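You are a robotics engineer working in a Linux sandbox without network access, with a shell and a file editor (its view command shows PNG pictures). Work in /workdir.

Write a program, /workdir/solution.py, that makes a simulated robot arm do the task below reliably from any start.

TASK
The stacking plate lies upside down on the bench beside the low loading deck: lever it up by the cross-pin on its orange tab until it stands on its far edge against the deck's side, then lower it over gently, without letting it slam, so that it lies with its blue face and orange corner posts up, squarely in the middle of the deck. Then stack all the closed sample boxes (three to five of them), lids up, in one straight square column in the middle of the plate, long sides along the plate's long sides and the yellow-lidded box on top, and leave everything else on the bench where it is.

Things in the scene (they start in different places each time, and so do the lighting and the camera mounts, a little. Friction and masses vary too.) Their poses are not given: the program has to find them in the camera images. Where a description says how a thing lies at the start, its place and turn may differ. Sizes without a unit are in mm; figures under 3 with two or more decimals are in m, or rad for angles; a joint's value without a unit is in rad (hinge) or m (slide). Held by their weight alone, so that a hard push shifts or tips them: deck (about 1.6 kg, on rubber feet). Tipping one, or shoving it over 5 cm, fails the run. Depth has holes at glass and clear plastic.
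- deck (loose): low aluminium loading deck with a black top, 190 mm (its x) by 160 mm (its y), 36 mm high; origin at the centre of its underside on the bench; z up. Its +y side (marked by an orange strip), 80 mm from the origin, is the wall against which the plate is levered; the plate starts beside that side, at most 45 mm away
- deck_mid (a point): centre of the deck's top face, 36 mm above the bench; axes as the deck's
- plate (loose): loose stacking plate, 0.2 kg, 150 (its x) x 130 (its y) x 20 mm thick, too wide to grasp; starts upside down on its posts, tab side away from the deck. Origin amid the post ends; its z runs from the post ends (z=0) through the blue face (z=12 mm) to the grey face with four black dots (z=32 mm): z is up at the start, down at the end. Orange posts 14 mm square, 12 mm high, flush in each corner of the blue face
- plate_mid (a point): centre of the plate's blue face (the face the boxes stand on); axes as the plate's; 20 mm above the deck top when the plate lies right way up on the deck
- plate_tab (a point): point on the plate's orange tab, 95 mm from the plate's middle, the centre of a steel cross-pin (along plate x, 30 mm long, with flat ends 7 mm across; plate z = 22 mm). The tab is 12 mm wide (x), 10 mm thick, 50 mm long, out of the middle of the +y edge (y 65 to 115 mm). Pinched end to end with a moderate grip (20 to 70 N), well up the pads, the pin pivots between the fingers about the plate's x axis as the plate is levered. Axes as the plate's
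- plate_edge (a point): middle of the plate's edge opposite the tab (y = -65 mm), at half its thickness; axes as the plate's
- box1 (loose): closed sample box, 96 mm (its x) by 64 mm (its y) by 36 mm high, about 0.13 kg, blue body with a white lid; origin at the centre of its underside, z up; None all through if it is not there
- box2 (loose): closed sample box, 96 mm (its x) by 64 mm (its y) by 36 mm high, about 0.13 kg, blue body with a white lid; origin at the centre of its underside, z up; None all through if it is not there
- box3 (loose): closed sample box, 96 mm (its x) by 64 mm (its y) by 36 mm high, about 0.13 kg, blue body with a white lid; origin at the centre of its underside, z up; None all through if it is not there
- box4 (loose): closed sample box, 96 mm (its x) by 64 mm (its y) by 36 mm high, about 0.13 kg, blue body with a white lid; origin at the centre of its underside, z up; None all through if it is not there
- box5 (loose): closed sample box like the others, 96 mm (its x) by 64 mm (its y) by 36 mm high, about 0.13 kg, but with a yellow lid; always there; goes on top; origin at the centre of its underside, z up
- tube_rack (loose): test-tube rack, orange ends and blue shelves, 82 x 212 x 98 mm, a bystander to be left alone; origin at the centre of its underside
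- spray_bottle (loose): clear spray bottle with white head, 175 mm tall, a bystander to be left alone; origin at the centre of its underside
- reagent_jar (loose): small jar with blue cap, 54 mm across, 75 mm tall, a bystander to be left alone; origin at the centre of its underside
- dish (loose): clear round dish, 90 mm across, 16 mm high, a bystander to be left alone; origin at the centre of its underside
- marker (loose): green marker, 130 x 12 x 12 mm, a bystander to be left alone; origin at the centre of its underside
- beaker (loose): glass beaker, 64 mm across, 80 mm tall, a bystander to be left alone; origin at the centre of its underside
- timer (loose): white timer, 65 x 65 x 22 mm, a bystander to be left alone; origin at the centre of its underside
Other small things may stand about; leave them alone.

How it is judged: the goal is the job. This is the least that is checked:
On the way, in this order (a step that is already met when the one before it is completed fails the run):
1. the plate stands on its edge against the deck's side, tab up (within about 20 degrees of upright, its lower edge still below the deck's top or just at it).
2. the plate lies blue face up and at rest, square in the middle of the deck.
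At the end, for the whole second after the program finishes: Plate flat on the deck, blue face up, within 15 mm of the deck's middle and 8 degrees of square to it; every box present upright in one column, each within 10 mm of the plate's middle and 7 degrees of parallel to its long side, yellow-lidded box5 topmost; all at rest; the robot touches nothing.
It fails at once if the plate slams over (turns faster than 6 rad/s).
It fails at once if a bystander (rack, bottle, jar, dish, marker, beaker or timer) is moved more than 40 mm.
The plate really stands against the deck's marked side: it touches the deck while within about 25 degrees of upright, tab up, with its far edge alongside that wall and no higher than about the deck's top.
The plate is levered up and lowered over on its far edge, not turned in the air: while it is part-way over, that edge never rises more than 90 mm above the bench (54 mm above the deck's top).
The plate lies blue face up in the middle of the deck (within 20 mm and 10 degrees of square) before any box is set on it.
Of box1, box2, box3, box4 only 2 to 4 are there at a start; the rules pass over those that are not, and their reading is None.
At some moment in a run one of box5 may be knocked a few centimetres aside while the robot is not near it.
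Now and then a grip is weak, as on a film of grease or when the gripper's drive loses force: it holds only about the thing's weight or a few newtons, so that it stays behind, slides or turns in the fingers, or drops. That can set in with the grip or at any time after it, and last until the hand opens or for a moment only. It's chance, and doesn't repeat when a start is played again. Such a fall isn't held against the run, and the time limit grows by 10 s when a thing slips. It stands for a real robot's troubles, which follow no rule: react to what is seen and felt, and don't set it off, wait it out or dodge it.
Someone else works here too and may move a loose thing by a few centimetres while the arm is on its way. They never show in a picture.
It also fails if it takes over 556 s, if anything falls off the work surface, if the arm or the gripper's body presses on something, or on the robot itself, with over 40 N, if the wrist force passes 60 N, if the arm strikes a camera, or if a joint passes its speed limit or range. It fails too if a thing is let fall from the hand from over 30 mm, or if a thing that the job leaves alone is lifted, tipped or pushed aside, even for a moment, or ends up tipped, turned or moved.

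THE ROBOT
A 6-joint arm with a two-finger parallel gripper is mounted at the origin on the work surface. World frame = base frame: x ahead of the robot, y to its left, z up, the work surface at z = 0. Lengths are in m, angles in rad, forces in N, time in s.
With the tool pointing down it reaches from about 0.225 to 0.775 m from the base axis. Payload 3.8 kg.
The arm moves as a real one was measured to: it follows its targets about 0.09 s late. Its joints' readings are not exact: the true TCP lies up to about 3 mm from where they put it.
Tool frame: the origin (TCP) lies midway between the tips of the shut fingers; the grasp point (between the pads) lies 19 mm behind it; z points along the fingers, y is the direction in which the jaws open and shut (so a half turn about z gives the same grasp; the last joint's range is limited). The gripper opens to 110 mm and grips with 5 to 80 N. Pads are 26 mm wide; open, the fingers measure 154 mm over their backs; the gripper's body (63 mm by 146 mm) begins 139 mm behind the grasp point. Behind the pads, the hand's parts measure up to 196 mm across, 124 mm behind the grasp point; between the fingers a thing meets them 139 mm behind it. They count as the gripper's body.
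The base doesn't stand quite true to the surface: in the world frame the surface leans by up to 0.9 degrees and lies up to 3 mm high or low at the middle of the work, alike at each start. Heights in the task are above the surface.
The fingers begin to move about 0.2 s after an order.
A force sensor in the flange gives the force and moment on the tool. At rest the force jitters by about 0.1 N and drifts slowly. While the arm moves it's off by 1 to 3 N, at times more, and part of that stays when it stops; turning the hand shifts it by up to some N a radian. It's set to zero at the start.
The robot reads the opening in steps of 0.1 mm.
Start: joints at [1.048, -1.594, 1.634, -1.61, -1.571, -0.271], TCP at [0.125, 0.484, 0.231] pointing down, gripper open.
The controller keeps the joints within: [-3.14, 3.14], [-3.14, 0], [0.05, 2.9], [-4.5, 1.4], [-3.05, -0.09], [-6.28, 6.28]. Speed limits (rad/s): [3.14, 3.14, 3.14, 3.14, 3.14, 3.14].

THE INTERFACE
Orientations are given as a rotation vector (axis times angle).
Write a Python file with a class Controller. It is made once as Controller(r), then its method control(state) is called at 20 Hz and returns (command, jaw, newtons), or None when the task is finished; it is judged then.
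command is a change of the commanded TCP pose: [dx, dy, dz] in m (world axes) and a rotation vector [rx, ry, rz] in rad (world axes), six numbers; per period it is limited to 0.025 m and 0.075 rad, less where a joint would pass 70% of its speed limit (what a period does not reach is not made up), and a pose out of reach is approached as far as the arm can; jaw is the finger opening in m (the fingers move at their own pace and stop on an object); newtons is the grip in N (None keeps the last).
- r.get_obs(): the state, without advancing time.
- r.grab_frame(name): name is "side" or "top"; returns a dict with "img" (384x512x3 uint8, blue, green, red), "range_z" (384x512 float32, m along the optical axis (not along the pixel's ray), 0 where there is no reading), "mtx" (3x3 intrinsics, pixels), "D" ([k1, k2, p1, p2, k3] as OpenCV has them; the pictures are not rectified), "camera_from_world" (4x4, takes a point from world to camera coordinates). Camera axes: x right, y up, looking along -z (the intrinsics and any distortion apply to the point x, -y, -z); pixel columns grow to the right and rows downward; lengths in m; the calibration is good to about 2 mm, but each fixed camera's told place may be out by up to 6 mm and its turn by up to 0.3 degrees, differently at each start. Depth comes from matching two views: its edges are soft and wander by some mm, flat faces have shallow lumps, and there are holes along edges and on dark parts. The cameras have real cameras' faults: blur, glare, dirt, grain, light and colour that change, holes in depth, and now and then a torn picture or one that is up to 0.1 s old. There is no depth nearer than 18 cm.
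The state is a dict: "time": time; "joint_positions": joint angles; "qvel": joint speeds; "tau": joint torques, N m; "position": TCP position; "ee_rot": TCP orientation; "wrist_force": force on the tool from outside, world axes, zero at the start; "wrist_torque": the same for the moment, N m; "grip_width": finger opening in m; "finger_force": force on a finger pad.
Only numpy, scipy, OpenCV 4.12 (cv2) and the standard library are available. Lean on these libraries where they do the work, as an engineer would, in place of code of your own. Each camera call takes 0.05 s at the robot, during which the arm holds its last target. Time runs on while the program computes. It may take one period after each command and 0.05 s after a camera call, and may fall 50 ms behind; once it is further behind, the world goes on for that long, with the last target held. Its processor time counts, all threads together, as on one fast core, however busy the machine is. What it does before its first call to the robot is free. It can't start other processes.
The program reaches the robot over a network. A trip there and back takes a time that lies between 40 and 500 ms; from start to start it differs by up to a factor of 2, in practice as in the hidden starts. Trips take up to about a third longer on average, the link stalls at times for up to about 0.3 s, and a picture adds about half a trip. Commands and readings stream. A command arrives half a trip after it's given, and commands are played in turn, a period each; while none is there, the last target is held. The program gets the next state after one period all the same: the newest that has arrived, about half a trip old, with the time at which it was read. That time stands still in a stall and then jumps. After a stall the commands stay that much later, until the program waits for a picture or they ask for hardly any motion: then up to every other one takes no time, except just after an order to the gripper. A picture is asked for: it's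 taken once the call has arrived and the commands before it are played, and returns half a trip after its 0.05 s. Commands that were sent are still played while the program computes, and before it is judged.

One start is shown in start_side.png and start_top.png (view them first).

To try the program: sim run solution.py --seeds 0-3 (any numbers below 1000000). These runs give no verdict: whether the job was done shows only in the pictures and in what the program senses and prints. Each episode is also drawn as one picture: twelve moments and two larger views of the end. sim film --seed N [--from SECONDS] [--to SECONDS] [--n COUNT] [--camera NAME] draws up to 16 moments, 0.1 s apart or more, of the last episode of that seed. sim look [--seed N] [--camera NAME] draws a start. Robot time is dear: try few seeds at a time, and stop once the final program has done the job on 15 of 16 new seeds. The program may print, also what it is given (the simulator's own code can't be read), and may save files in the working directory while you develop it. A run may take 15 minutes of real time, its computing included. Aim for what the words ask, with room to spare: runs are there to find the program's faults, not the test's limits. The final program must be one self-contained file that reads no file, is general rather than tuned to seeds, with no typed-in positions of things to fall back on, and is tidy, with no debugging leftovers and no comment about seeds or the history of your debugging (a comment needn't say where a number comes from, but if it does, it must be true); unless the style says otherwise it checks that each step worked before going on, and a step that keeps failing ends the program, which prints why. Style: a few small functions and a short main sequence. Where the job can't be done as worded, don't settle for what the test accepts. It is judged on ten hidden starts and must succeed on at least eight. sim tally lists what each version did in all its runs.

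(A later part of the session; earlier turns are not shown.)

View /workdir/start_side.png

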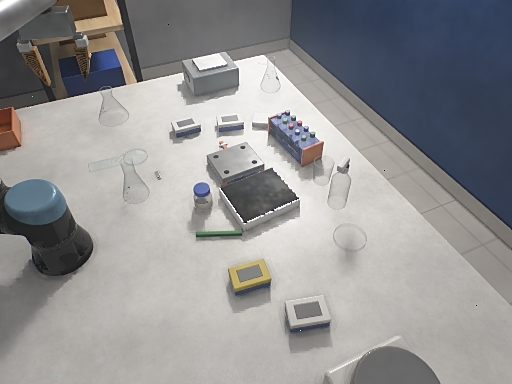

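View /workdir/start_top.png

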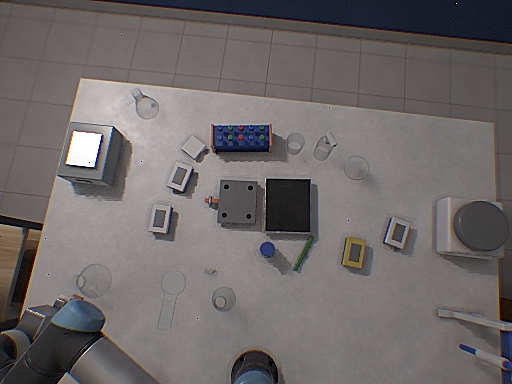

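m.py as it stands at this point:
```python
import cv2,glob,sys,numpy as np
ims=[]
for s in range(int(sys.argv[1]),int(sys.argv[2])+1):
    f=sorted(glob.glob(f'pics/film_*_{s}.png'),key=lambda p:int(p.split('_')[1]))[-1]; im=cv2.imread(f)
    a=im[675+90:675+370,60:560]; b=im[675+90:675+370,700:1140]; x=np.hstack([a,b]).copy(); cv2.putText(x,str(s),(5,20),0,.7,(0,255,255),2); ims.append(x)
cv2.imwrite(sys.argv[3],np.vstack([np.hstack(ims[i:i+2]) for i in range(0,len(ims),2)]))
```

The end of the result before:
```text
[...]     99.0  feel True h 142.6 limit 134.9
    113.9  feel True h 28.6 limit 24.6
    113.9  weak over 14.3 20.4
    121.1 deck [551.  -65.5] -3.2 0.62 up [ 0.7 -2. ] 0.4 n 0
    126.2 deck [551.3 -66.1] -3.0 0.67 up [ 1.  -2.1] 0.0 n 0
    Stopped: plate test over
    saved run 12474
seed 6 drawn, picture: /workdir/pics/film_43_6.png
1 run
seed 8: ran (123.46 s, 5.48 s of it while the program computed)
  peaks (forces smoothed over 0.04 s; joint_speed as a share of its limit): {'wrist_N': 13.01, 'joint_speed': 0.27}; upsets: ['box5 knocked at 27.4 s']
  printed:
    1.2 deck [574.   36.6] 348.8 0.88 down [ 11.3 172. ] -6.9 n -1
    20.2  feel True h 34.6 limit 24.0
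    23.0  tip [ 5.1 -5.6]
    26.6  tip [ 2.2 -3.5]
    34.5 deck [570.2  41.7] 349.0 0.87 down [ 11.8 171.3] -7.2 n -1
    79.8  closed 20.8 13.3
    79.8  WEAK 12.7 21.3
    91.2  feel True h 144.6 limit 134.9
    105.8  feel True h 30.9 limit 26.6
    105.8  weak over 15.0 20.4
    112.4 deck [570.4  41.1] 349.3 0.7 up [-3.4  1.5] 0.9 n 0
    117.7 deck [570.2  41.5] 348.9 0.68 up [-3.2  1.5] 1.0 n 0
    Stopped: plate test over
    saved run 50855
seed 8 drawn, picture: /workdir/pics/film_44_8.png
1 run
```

```bash
cd /workdir; awk 'length>120' solution.py; wc -l solution.py; md5sum solution.py; sim run solution.py --seeds 200-215 | grep -v drawn; python3 m.py 200 207 pics/a.png; python3 m.py 208 215 pics/b.png
```

View /workdir/pics/a.png

View /workdir/pics/b.png

```text
739 solution.py
4276b4543b839d6d649c1e76a955bdd1  solution.py
seed 200: ran (301.49 s, 16.56 s of it while the program computed)
  peaks (forces smoothed over 0.04 s; joint_speed as a share of its limit): {'wrist_N': 14.16, 'joint_speed': 0.24}
  printed:
    Done: 5 boxes stacked, yellow on top. Plate 1.2 mm, 0.5 deg off the deck; top box 2.3 mm, 0.1 deg off the plate.
seed 201: ran (234.74 s, 12.71 s of it while the program computed)
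  peaks (forces smoothed over 0.04 s; joint_speed as a share of its limit): {'wrist_N': 16.84, 'joint_speed': 0.29}; upsets: ['box5 knocked at 42.3 s']
  printed:
    tend_plate: something has moved since the last look
    Done: 3 boxes stacked, yellow on top. Plate 2.7 mm, 0.6 deg off the deck; top box 1.7 mm, 0.2 deg off the plate.
seed 202: ran (282.77 s, 15.49 s of it while the program computed)
  peaks (forces smoothed over 0.04 s; joint_speed as a share of its limit): {'wrist_N': 14.7, 'joint_speed': 0.26}; upsets: ['box5 knocked at 21.2 s']
  printed:
    The grip is weak: taking hold again.
    tend_column: what was held has slipped out of the fingers
    The grip is weak: taking hold again.
    Done: 4 boxes stacked, yellow on top. Plate 0.6 mm, 0.3 deg off the deck; top box 0.9 mm, 0.7 deg off the plate.
seed 203: ran (253.76 s, 13.51 s of it while the program computed)
  peaks (forces smoothed over 0.04 s; joint_speed as a share of its limit): {'wrist_N': 12.81, 'joint_speed': 0.24}; upsets: ['box5 knocked at 25.6 s', 'box1 was moved 23 mm at 69.9 s']
  printed:
    Done: 4 boxes stacked, yellow on top. Plate 1.8 mm, 0.4 deg off the deck; top box 0.9 mm, 1.4 deg off the plate.
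seed 204: ran (223.02 s, 10.46 s of it while the program computed)
  peaks (forces smoothed over 0.04 s; joint_speed as a share of its limit): {'wrist_N': 13.51, 'joint_speed': 0.3}; upsets: ['box5 knocked at 54.9 s']
  printed:
    Done: 3 boxes stacked, yellow on top. Plate 1.7 mm, 0.3 deg off the deck; top box 0.3 mm, 0.7 deg off the plate.
seed 205: ran (229.13 s, 12.68 s of it while the program computed)
  peaks (forces smoothed over 0.04 s; joint_speed as a share of its limit): {'wrist_N': 9.84, 'joint_speed': 0.28}; upsets: ['box3 was moved 21 mm at 41.5 s', 'box5 knocked at 48.5 s']
  printed:
    tend_plate: something has moved since the last look
    Done: 3 boxes stacked, yellow on top. Plate 0.9 mm, 0.2 deg off the deck; top box 1.1 mm, 0.2 deg off the plate.
seed 206: ran (328.62 s, 22.87 s of it while the program computed)
  peaks (forces smoothed over 0.04 s; joint_speed as a share of its limit): {'wrist_N': 15.41, 'joint_speed': 0.53}; upsets: ['box5 knocked at 56.6 s', 'box1 was moved 22 mm at 199.7 s']
  printed:
    tend_plate: something has moved behind the deck
    tend_column: something has moved since the last look
    Done: 5 boxes stacked, yellow on top. Plate 1.2 mm, 0.6 deg off the deck; top box 2.1 mm, 0.8 deg off the plate.
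seed 207: ran (267.02 s, 14.94 s of it while the program computed)
  peaks (forces smoothed over 0.04 s; joint_speed as a share of its limit): {'wrist_N': 13.02, 'joint_speed': 0.25}; upsets: ['box5 knocked at 8.2 s', 'box2 was moved 16 mm at 44.8 s']
  printed:
    A box is in the way or hemmed in: sliding it aside.
    tend_plate: something has moved since the last look
    A box is in the way or hemmed in: sliding it aside.
    Done: 3 boxes stacked, yellow on top. Plate 1.4 mm, 0.2 deg off the deck; top box 1.2 mm, 1.0 deg off the plate.
seed 208: ran (221.36 s, 10.69 s of it while the program computed)
  peaks (forces smoothed over 0.04 s; joint_speed as a share of its limit): {'wrist_N': 14.46, 'joint_speed': 0.32}; upsets: ['box5 knocked at 43.7 s']
  printed:
    Done: 3 boxes stacked, yellow on top. Plate 2.3 mm, 0.5 deg off the deck; top box 0.8 mm, 0.2 deg off the plate.
seed 209: ran (258.26 s, 13.23 s of it while the program computed)
  peaks (forces smoothed over 0.04 s; joint_speed as a share of its limit): {'wrist_N': 14.96, 'joint_speed': 0.25}
  printed:
    Done: 4 boxes stacked, yellow on top. Plate 1.1 mm, 0.3 deg off the deck; top box 1.5 mm, 0.4 deg off the plate.
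seed 210: ran (327.67 s, 18.98 s of it while the program computed)
  peaks (forces smoothed over 0.04 s; joint_speed as a share of its limit): {'wrist_N': 11.48, 'joint_speed': 0.48}; upsets: ['box1 was moved 23 mm at 10.8 s', 'box5 knocked at 20.5 s']
  printed:
    tend_column: what was held has slipped out of the fingers
    Done: 5 boxes stacked, yellow on top. Plate 2.3 mm, 0.0 deg off the deck; top box 1.4 mm, 0.5 deg off the plate.
seed 211: ran (326.77 s, 19.4 s of it while the program computed)
  peaks (forces smoothed over 0.04 s; joint_speed as a share of its limit): {'wrist_N': 18.42, 'joint_speed': 0.56}; upsets: ['box5 knocked at 20.3 s', 'box1 was moved 22 mm at 145.4 s']
  printed:
    The grip is weak: taking hold again.
    tend_column: something has moved since the last look
    Done: 5 boxes stacked, yellow on top. Plate 1.0 mm, 0.6 deg off the deck; top box 1.9 mm, 1.4 deg off the plate.
seed 212: ran (308.83 s, 16.77 s of it while the program computed)
  peaks (forces smoothed over 0.04 s; joint_speed as a share of its limit): {'wrist_N': 17.04, 'joint_speed': 0.29}
  printed:
    Done: 5 boxes stacked, yellow on top. Plate 1.6 mm, 1.1 deg off the deck; top box 0.8 mm, 0.2 deg off the plate.
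seed 213: ran (305.78 s, 16.52 s of it while the program computed)
  peaks (forces smoothed over 0.04 s; joint_speed as a share of its limit): {'wrist_N': 13.71, 'joint_speed': 0.24}
  printed:
    Done: 5 boxes stacked, yellow on top. Plate 2.7 mm, 0.0 deg off the deck; top box 1.4 mm, 0.4 deg off the plate.
seed 214: ran (296.43 s, 16.68 s of it while the program computed)
  peaks (forces smoothed over 0.04 s; joint_speed as a share of its limit): {'wrist_N': 13.38, 'joint_speed': 0.52}; upsets: ['box5 knocked at 22.0 s', 'box1 was moved 24 mm at 101.1 s']
  printed:
    Done: 5 boxes stacked, yellow on top. Plate 2.0 mm, 0.6 deg off the deck; top box 1.1 mm, 1.0 deg off the plate.
seed 215: ran (278.63 s, 16.05 s of it while the program computed)
  peaks (forces smoothed over 0.04 s; joint_speed as a share of its limit): {'wrist_N': 16.33, 'joint_speed': 0.53}; upsets: ['box5 knocked at 55.1 s', 'box1 was moved 25 mm at 68.9 s']
  printed:
    tend_column: what was held has slipped out of the fingers
    Done: 4 boxes stacked, yellow on top. Plate 2.1 mm, 0.4 deg off the deck; top box 1.9 mm, 0.7 deg off the plate.
16 run
```

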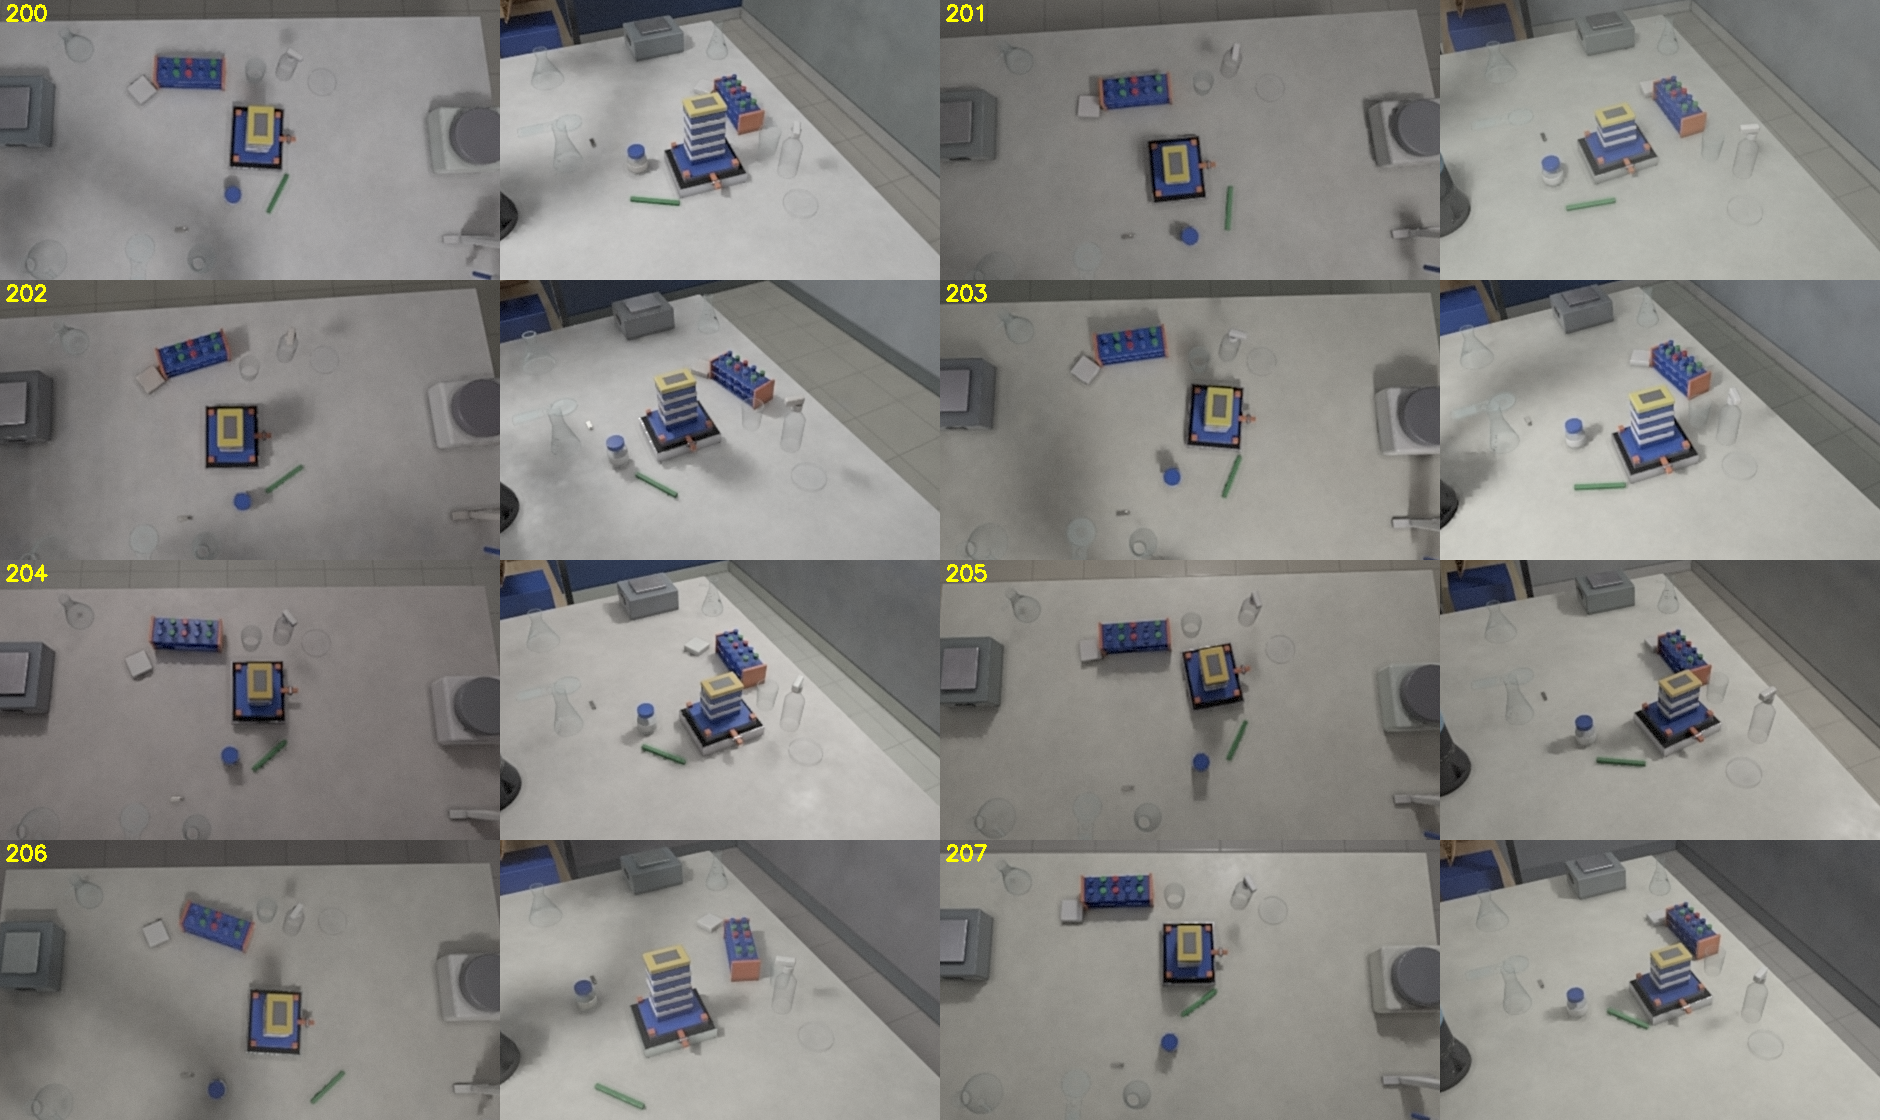

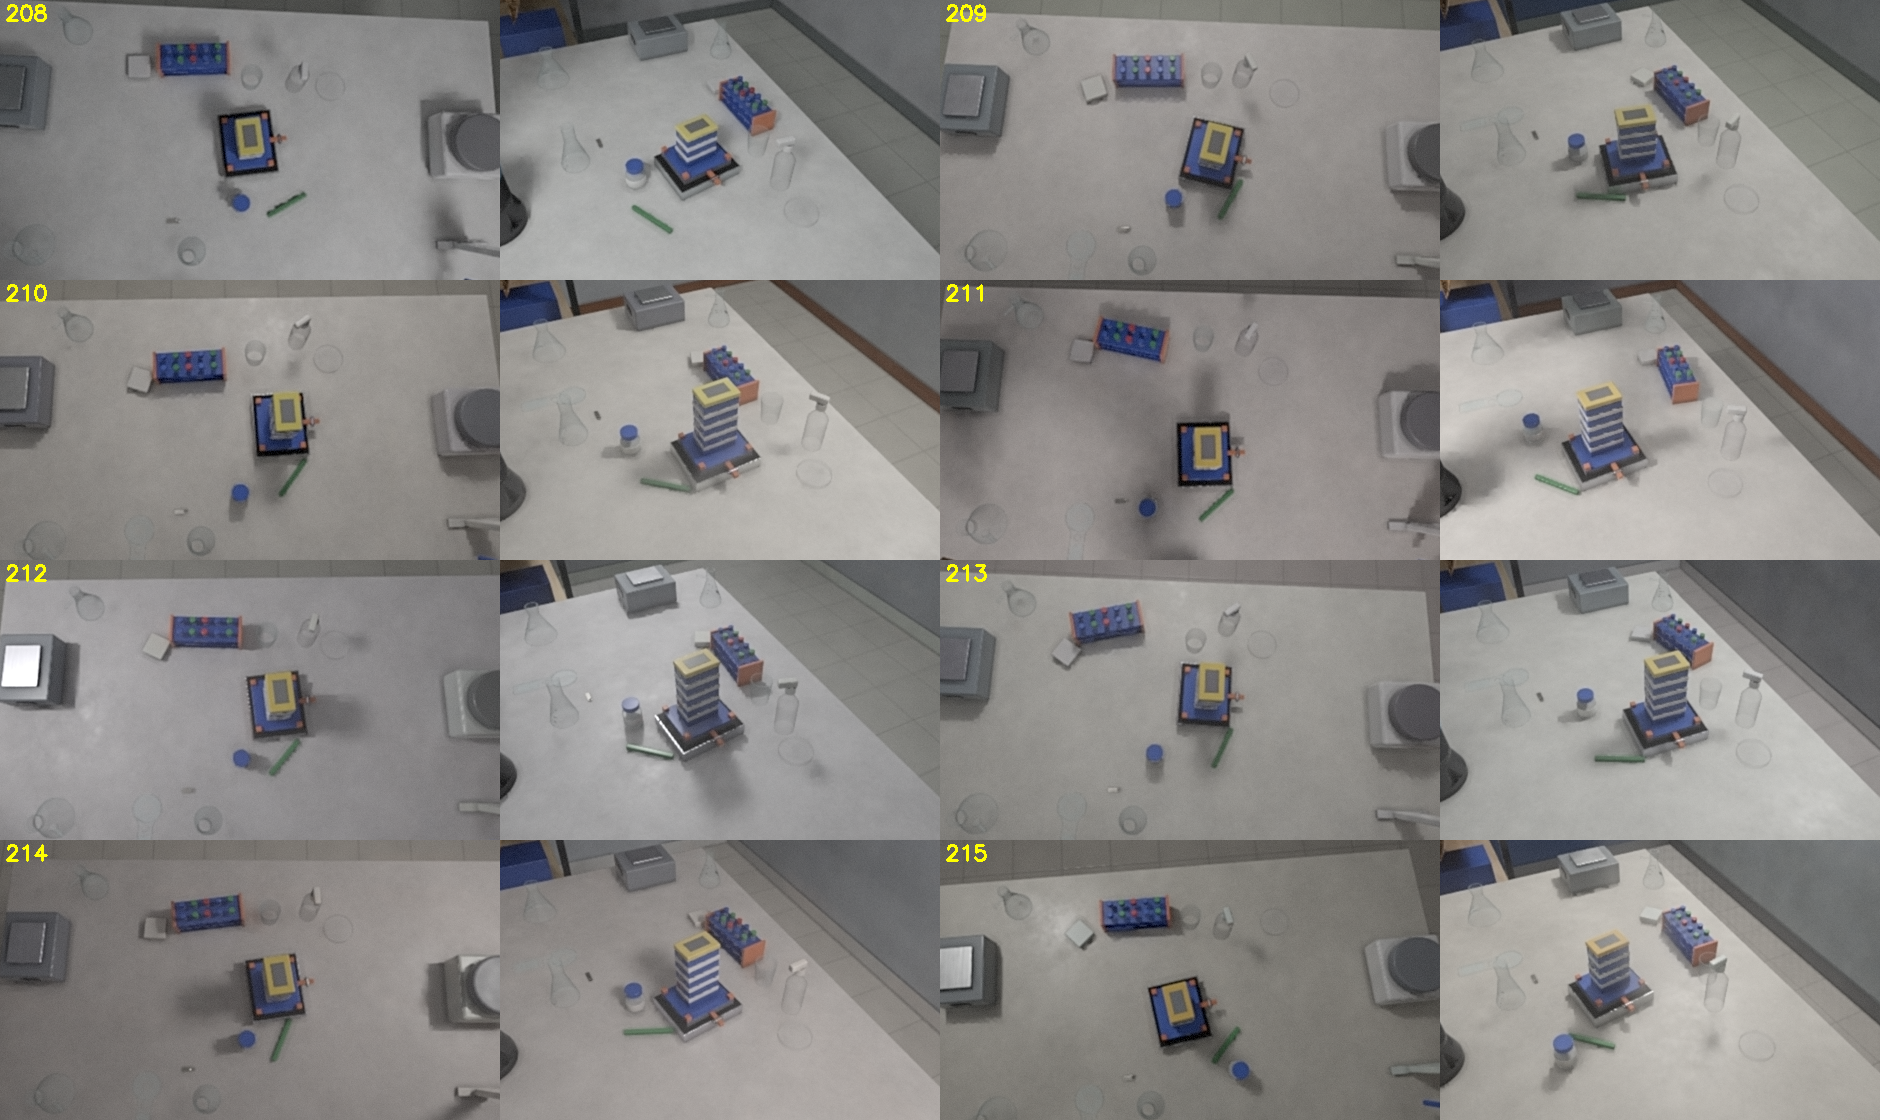

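```bash
cd /workdir; for s in $(seq 200 215); do sim film --seed $s --n 2 --camera top >/dev/null; done; python3 - <<'E'
import cv2,glob,numpy as np
R=[]
for s in range(200,216):
    f=sorted(glob.glob(f'pics/part_*_{s}.png'))[-1]; im=cv2.imread(f).astype(np.float32); a,b=im[:,:600],im[:,600:]
    hp=lambda x: cv2.GaussianBlur(x,(0,0),.9)-cv2.GaussianBlur(x,(0,0),5)
    d=np.abs(hp(a)-hp(b)).max(2); o=a*.8; o[...,2]=np.clip(o[...,2]+np.clip(d-5,0,99)*20,0,255)
    x=o.astype(np.uint8)[90:410,70:540].copy(); cv2.putText(x,str(s),(5,20),0,.7,(0,255,255),2); R.append(x)
cv2.imwrite('pics/a.png',np.vstack([np.hstack(R[i:i+4]) for i in range(0,16,4)]))
E
sim film --seed 206 --from 52 --to 118 --n 16; sim tally | tail -8; md5sum solution.py
```

View /workdir/pics/a.png

```text
picture: /workdir/pics/part_25_206.png
version 11, devA.py: 1 runs, on seeds 8; peak wrist force 14 N, highest fall 76 mm, largest shift of a thing to be left alone 0 mm
version 12, devB.py: 1 runs, on seeds 11; peak wrist force 15 N, highest fall 0 mm, largest shift of a thing to be left alone 0 mm
version 13, devA.py: 1 runs, on seeds 9; peak wrist force 10 N, highest fall 2 mm, largest shift of a thing to be left alone 0 mm
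version 14, devB.py: 2 runs, on seeds 11-12; peak wrist force 16 N, highest fall 0 mm, largest shift of a thing to be left alone 0 mm
version 15, solution.py: 16 runs, on seeds 100-115; peak wrist force 17 N, highest fall 0 mm, largest shift of a thing to be left alone 0 mm
version 16, dev.py: 1 runs, on seeds 112; peak wrist force 13 N, highest fall 0 mm, largest shift of a thing to be left alone 0 mm
version 17, devB.py: 3 runs, on seeds 6,8,112; peak wrist force 14 N, highest fall 0 mm, largest shift of a thing to be left alone 0 mm
version 18, solution.py as it stands: 16 runs, on seeds 200-215; peak wrist force 18 N, highest fall 69 mm, largest shift of a thing to be left alone 0 mm
4276b4543b839d6d649c1e76a955bdd1  solution.py
```

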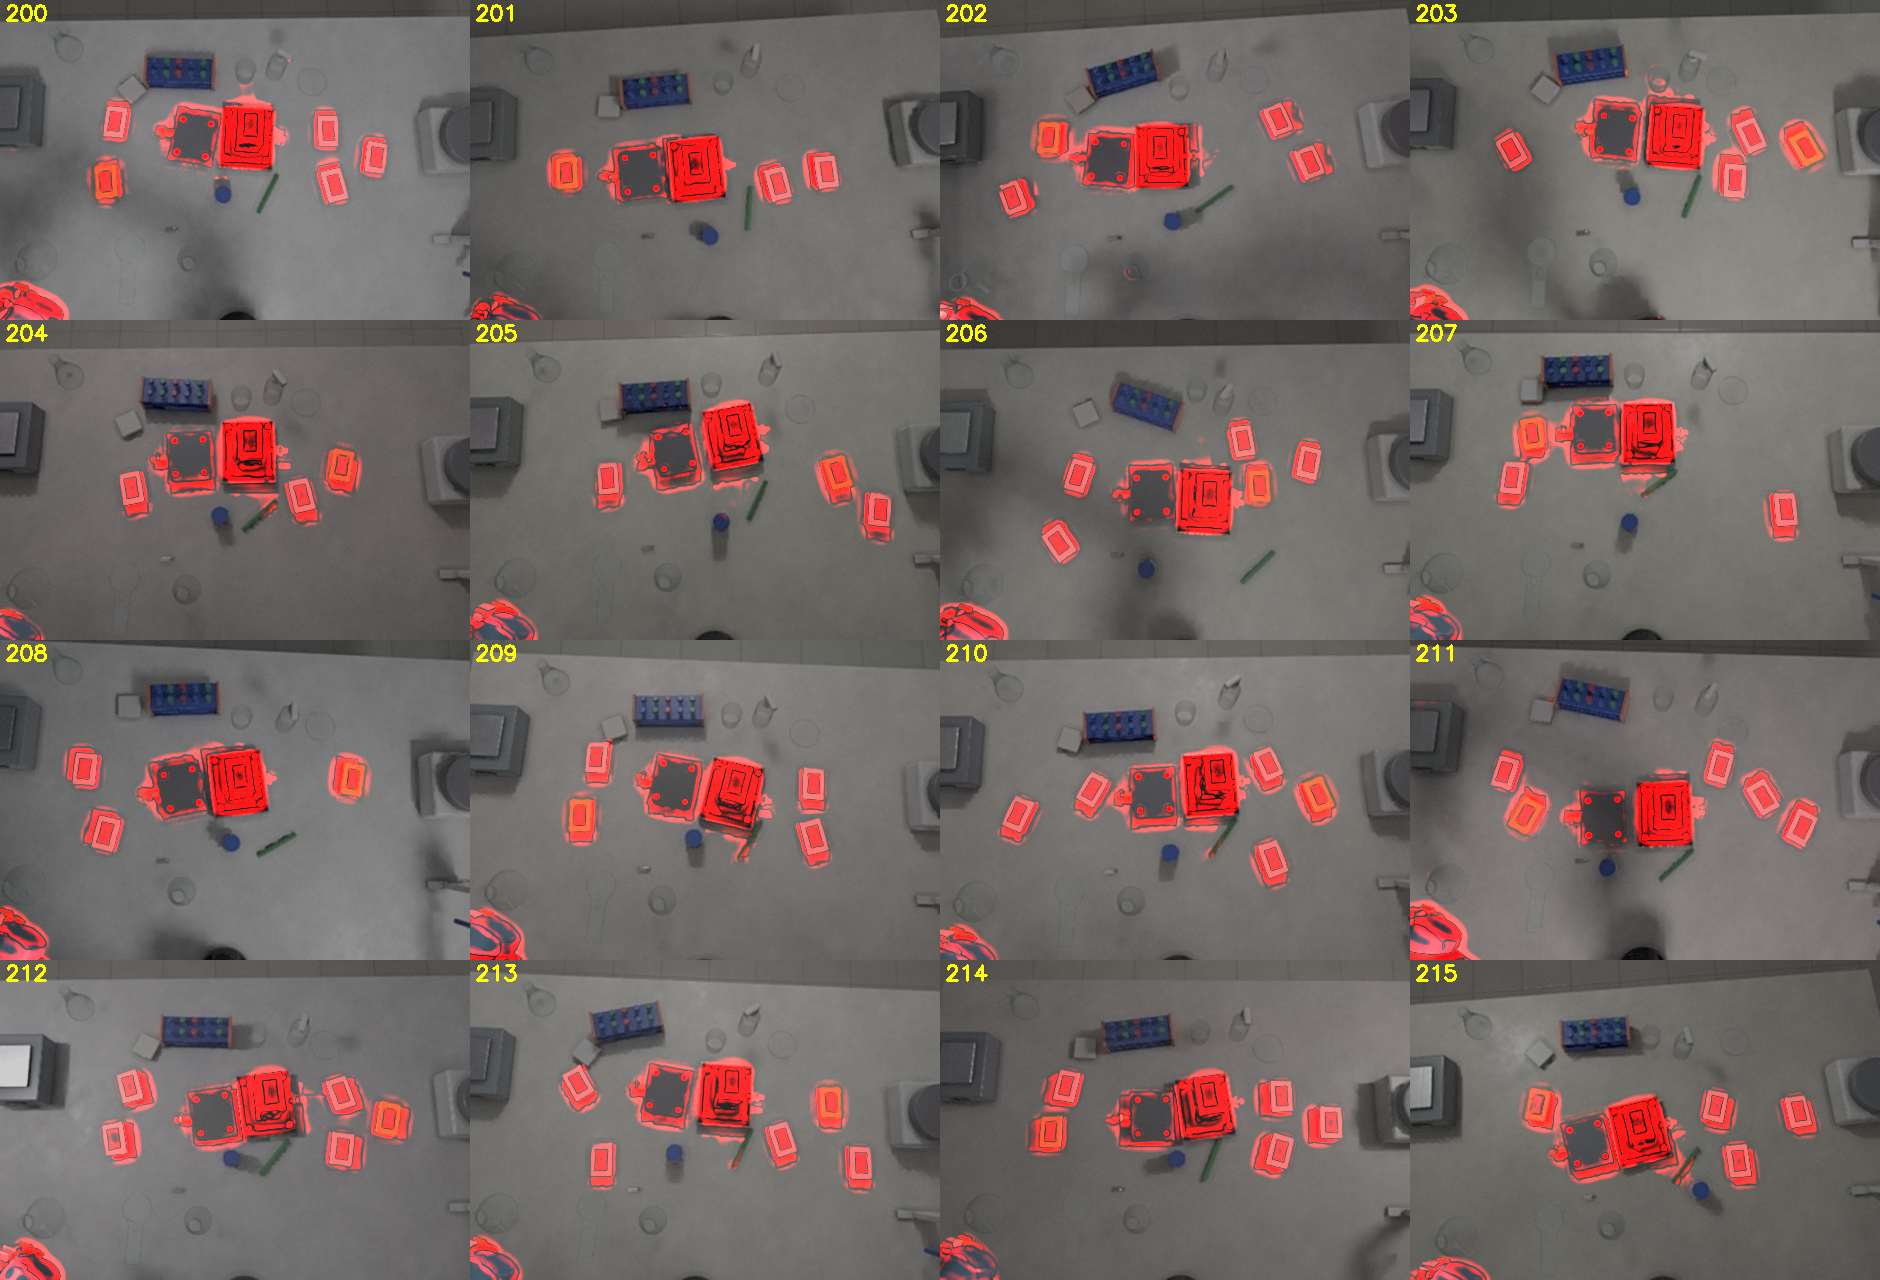

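View /workdir/pics/part_25_206.png

```bash
cd /workdir; mkdir -p scratch; for f in *.py o?.txt; do [ $f = solution.py ] || mv $f scratch/; done; rm -rf data __pycache__; ls; grep -n "seed\|open(.*[\"']" solution.py; grep -n "^import\|^from" solution.py
```

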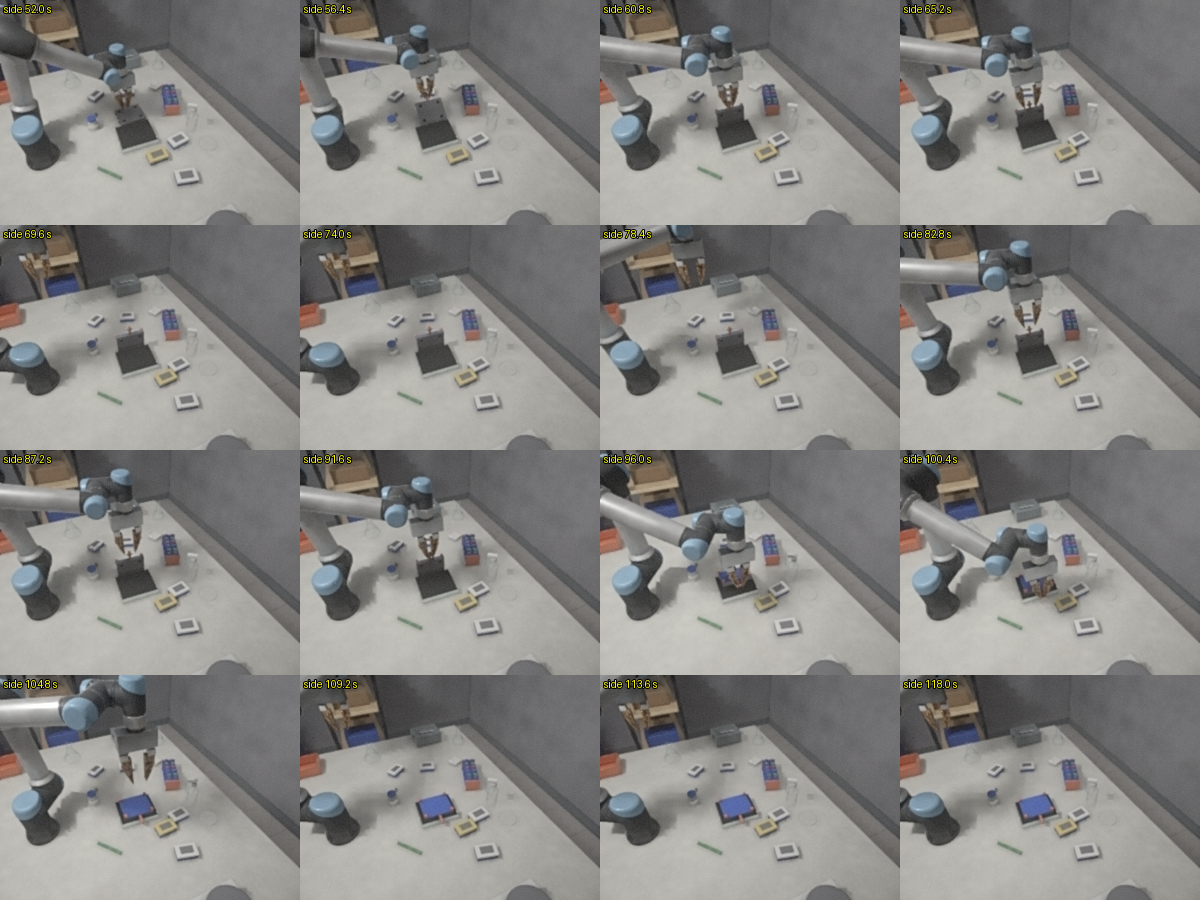

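```text
pics
scratch
solution.py
start_side.png
start_top.png
7:from collections import namedtuple
9:import cv2
10:import numpy as np
11:from scipy import ndimage, optimize
12:from scipy.spatial.transform import Rotation
```

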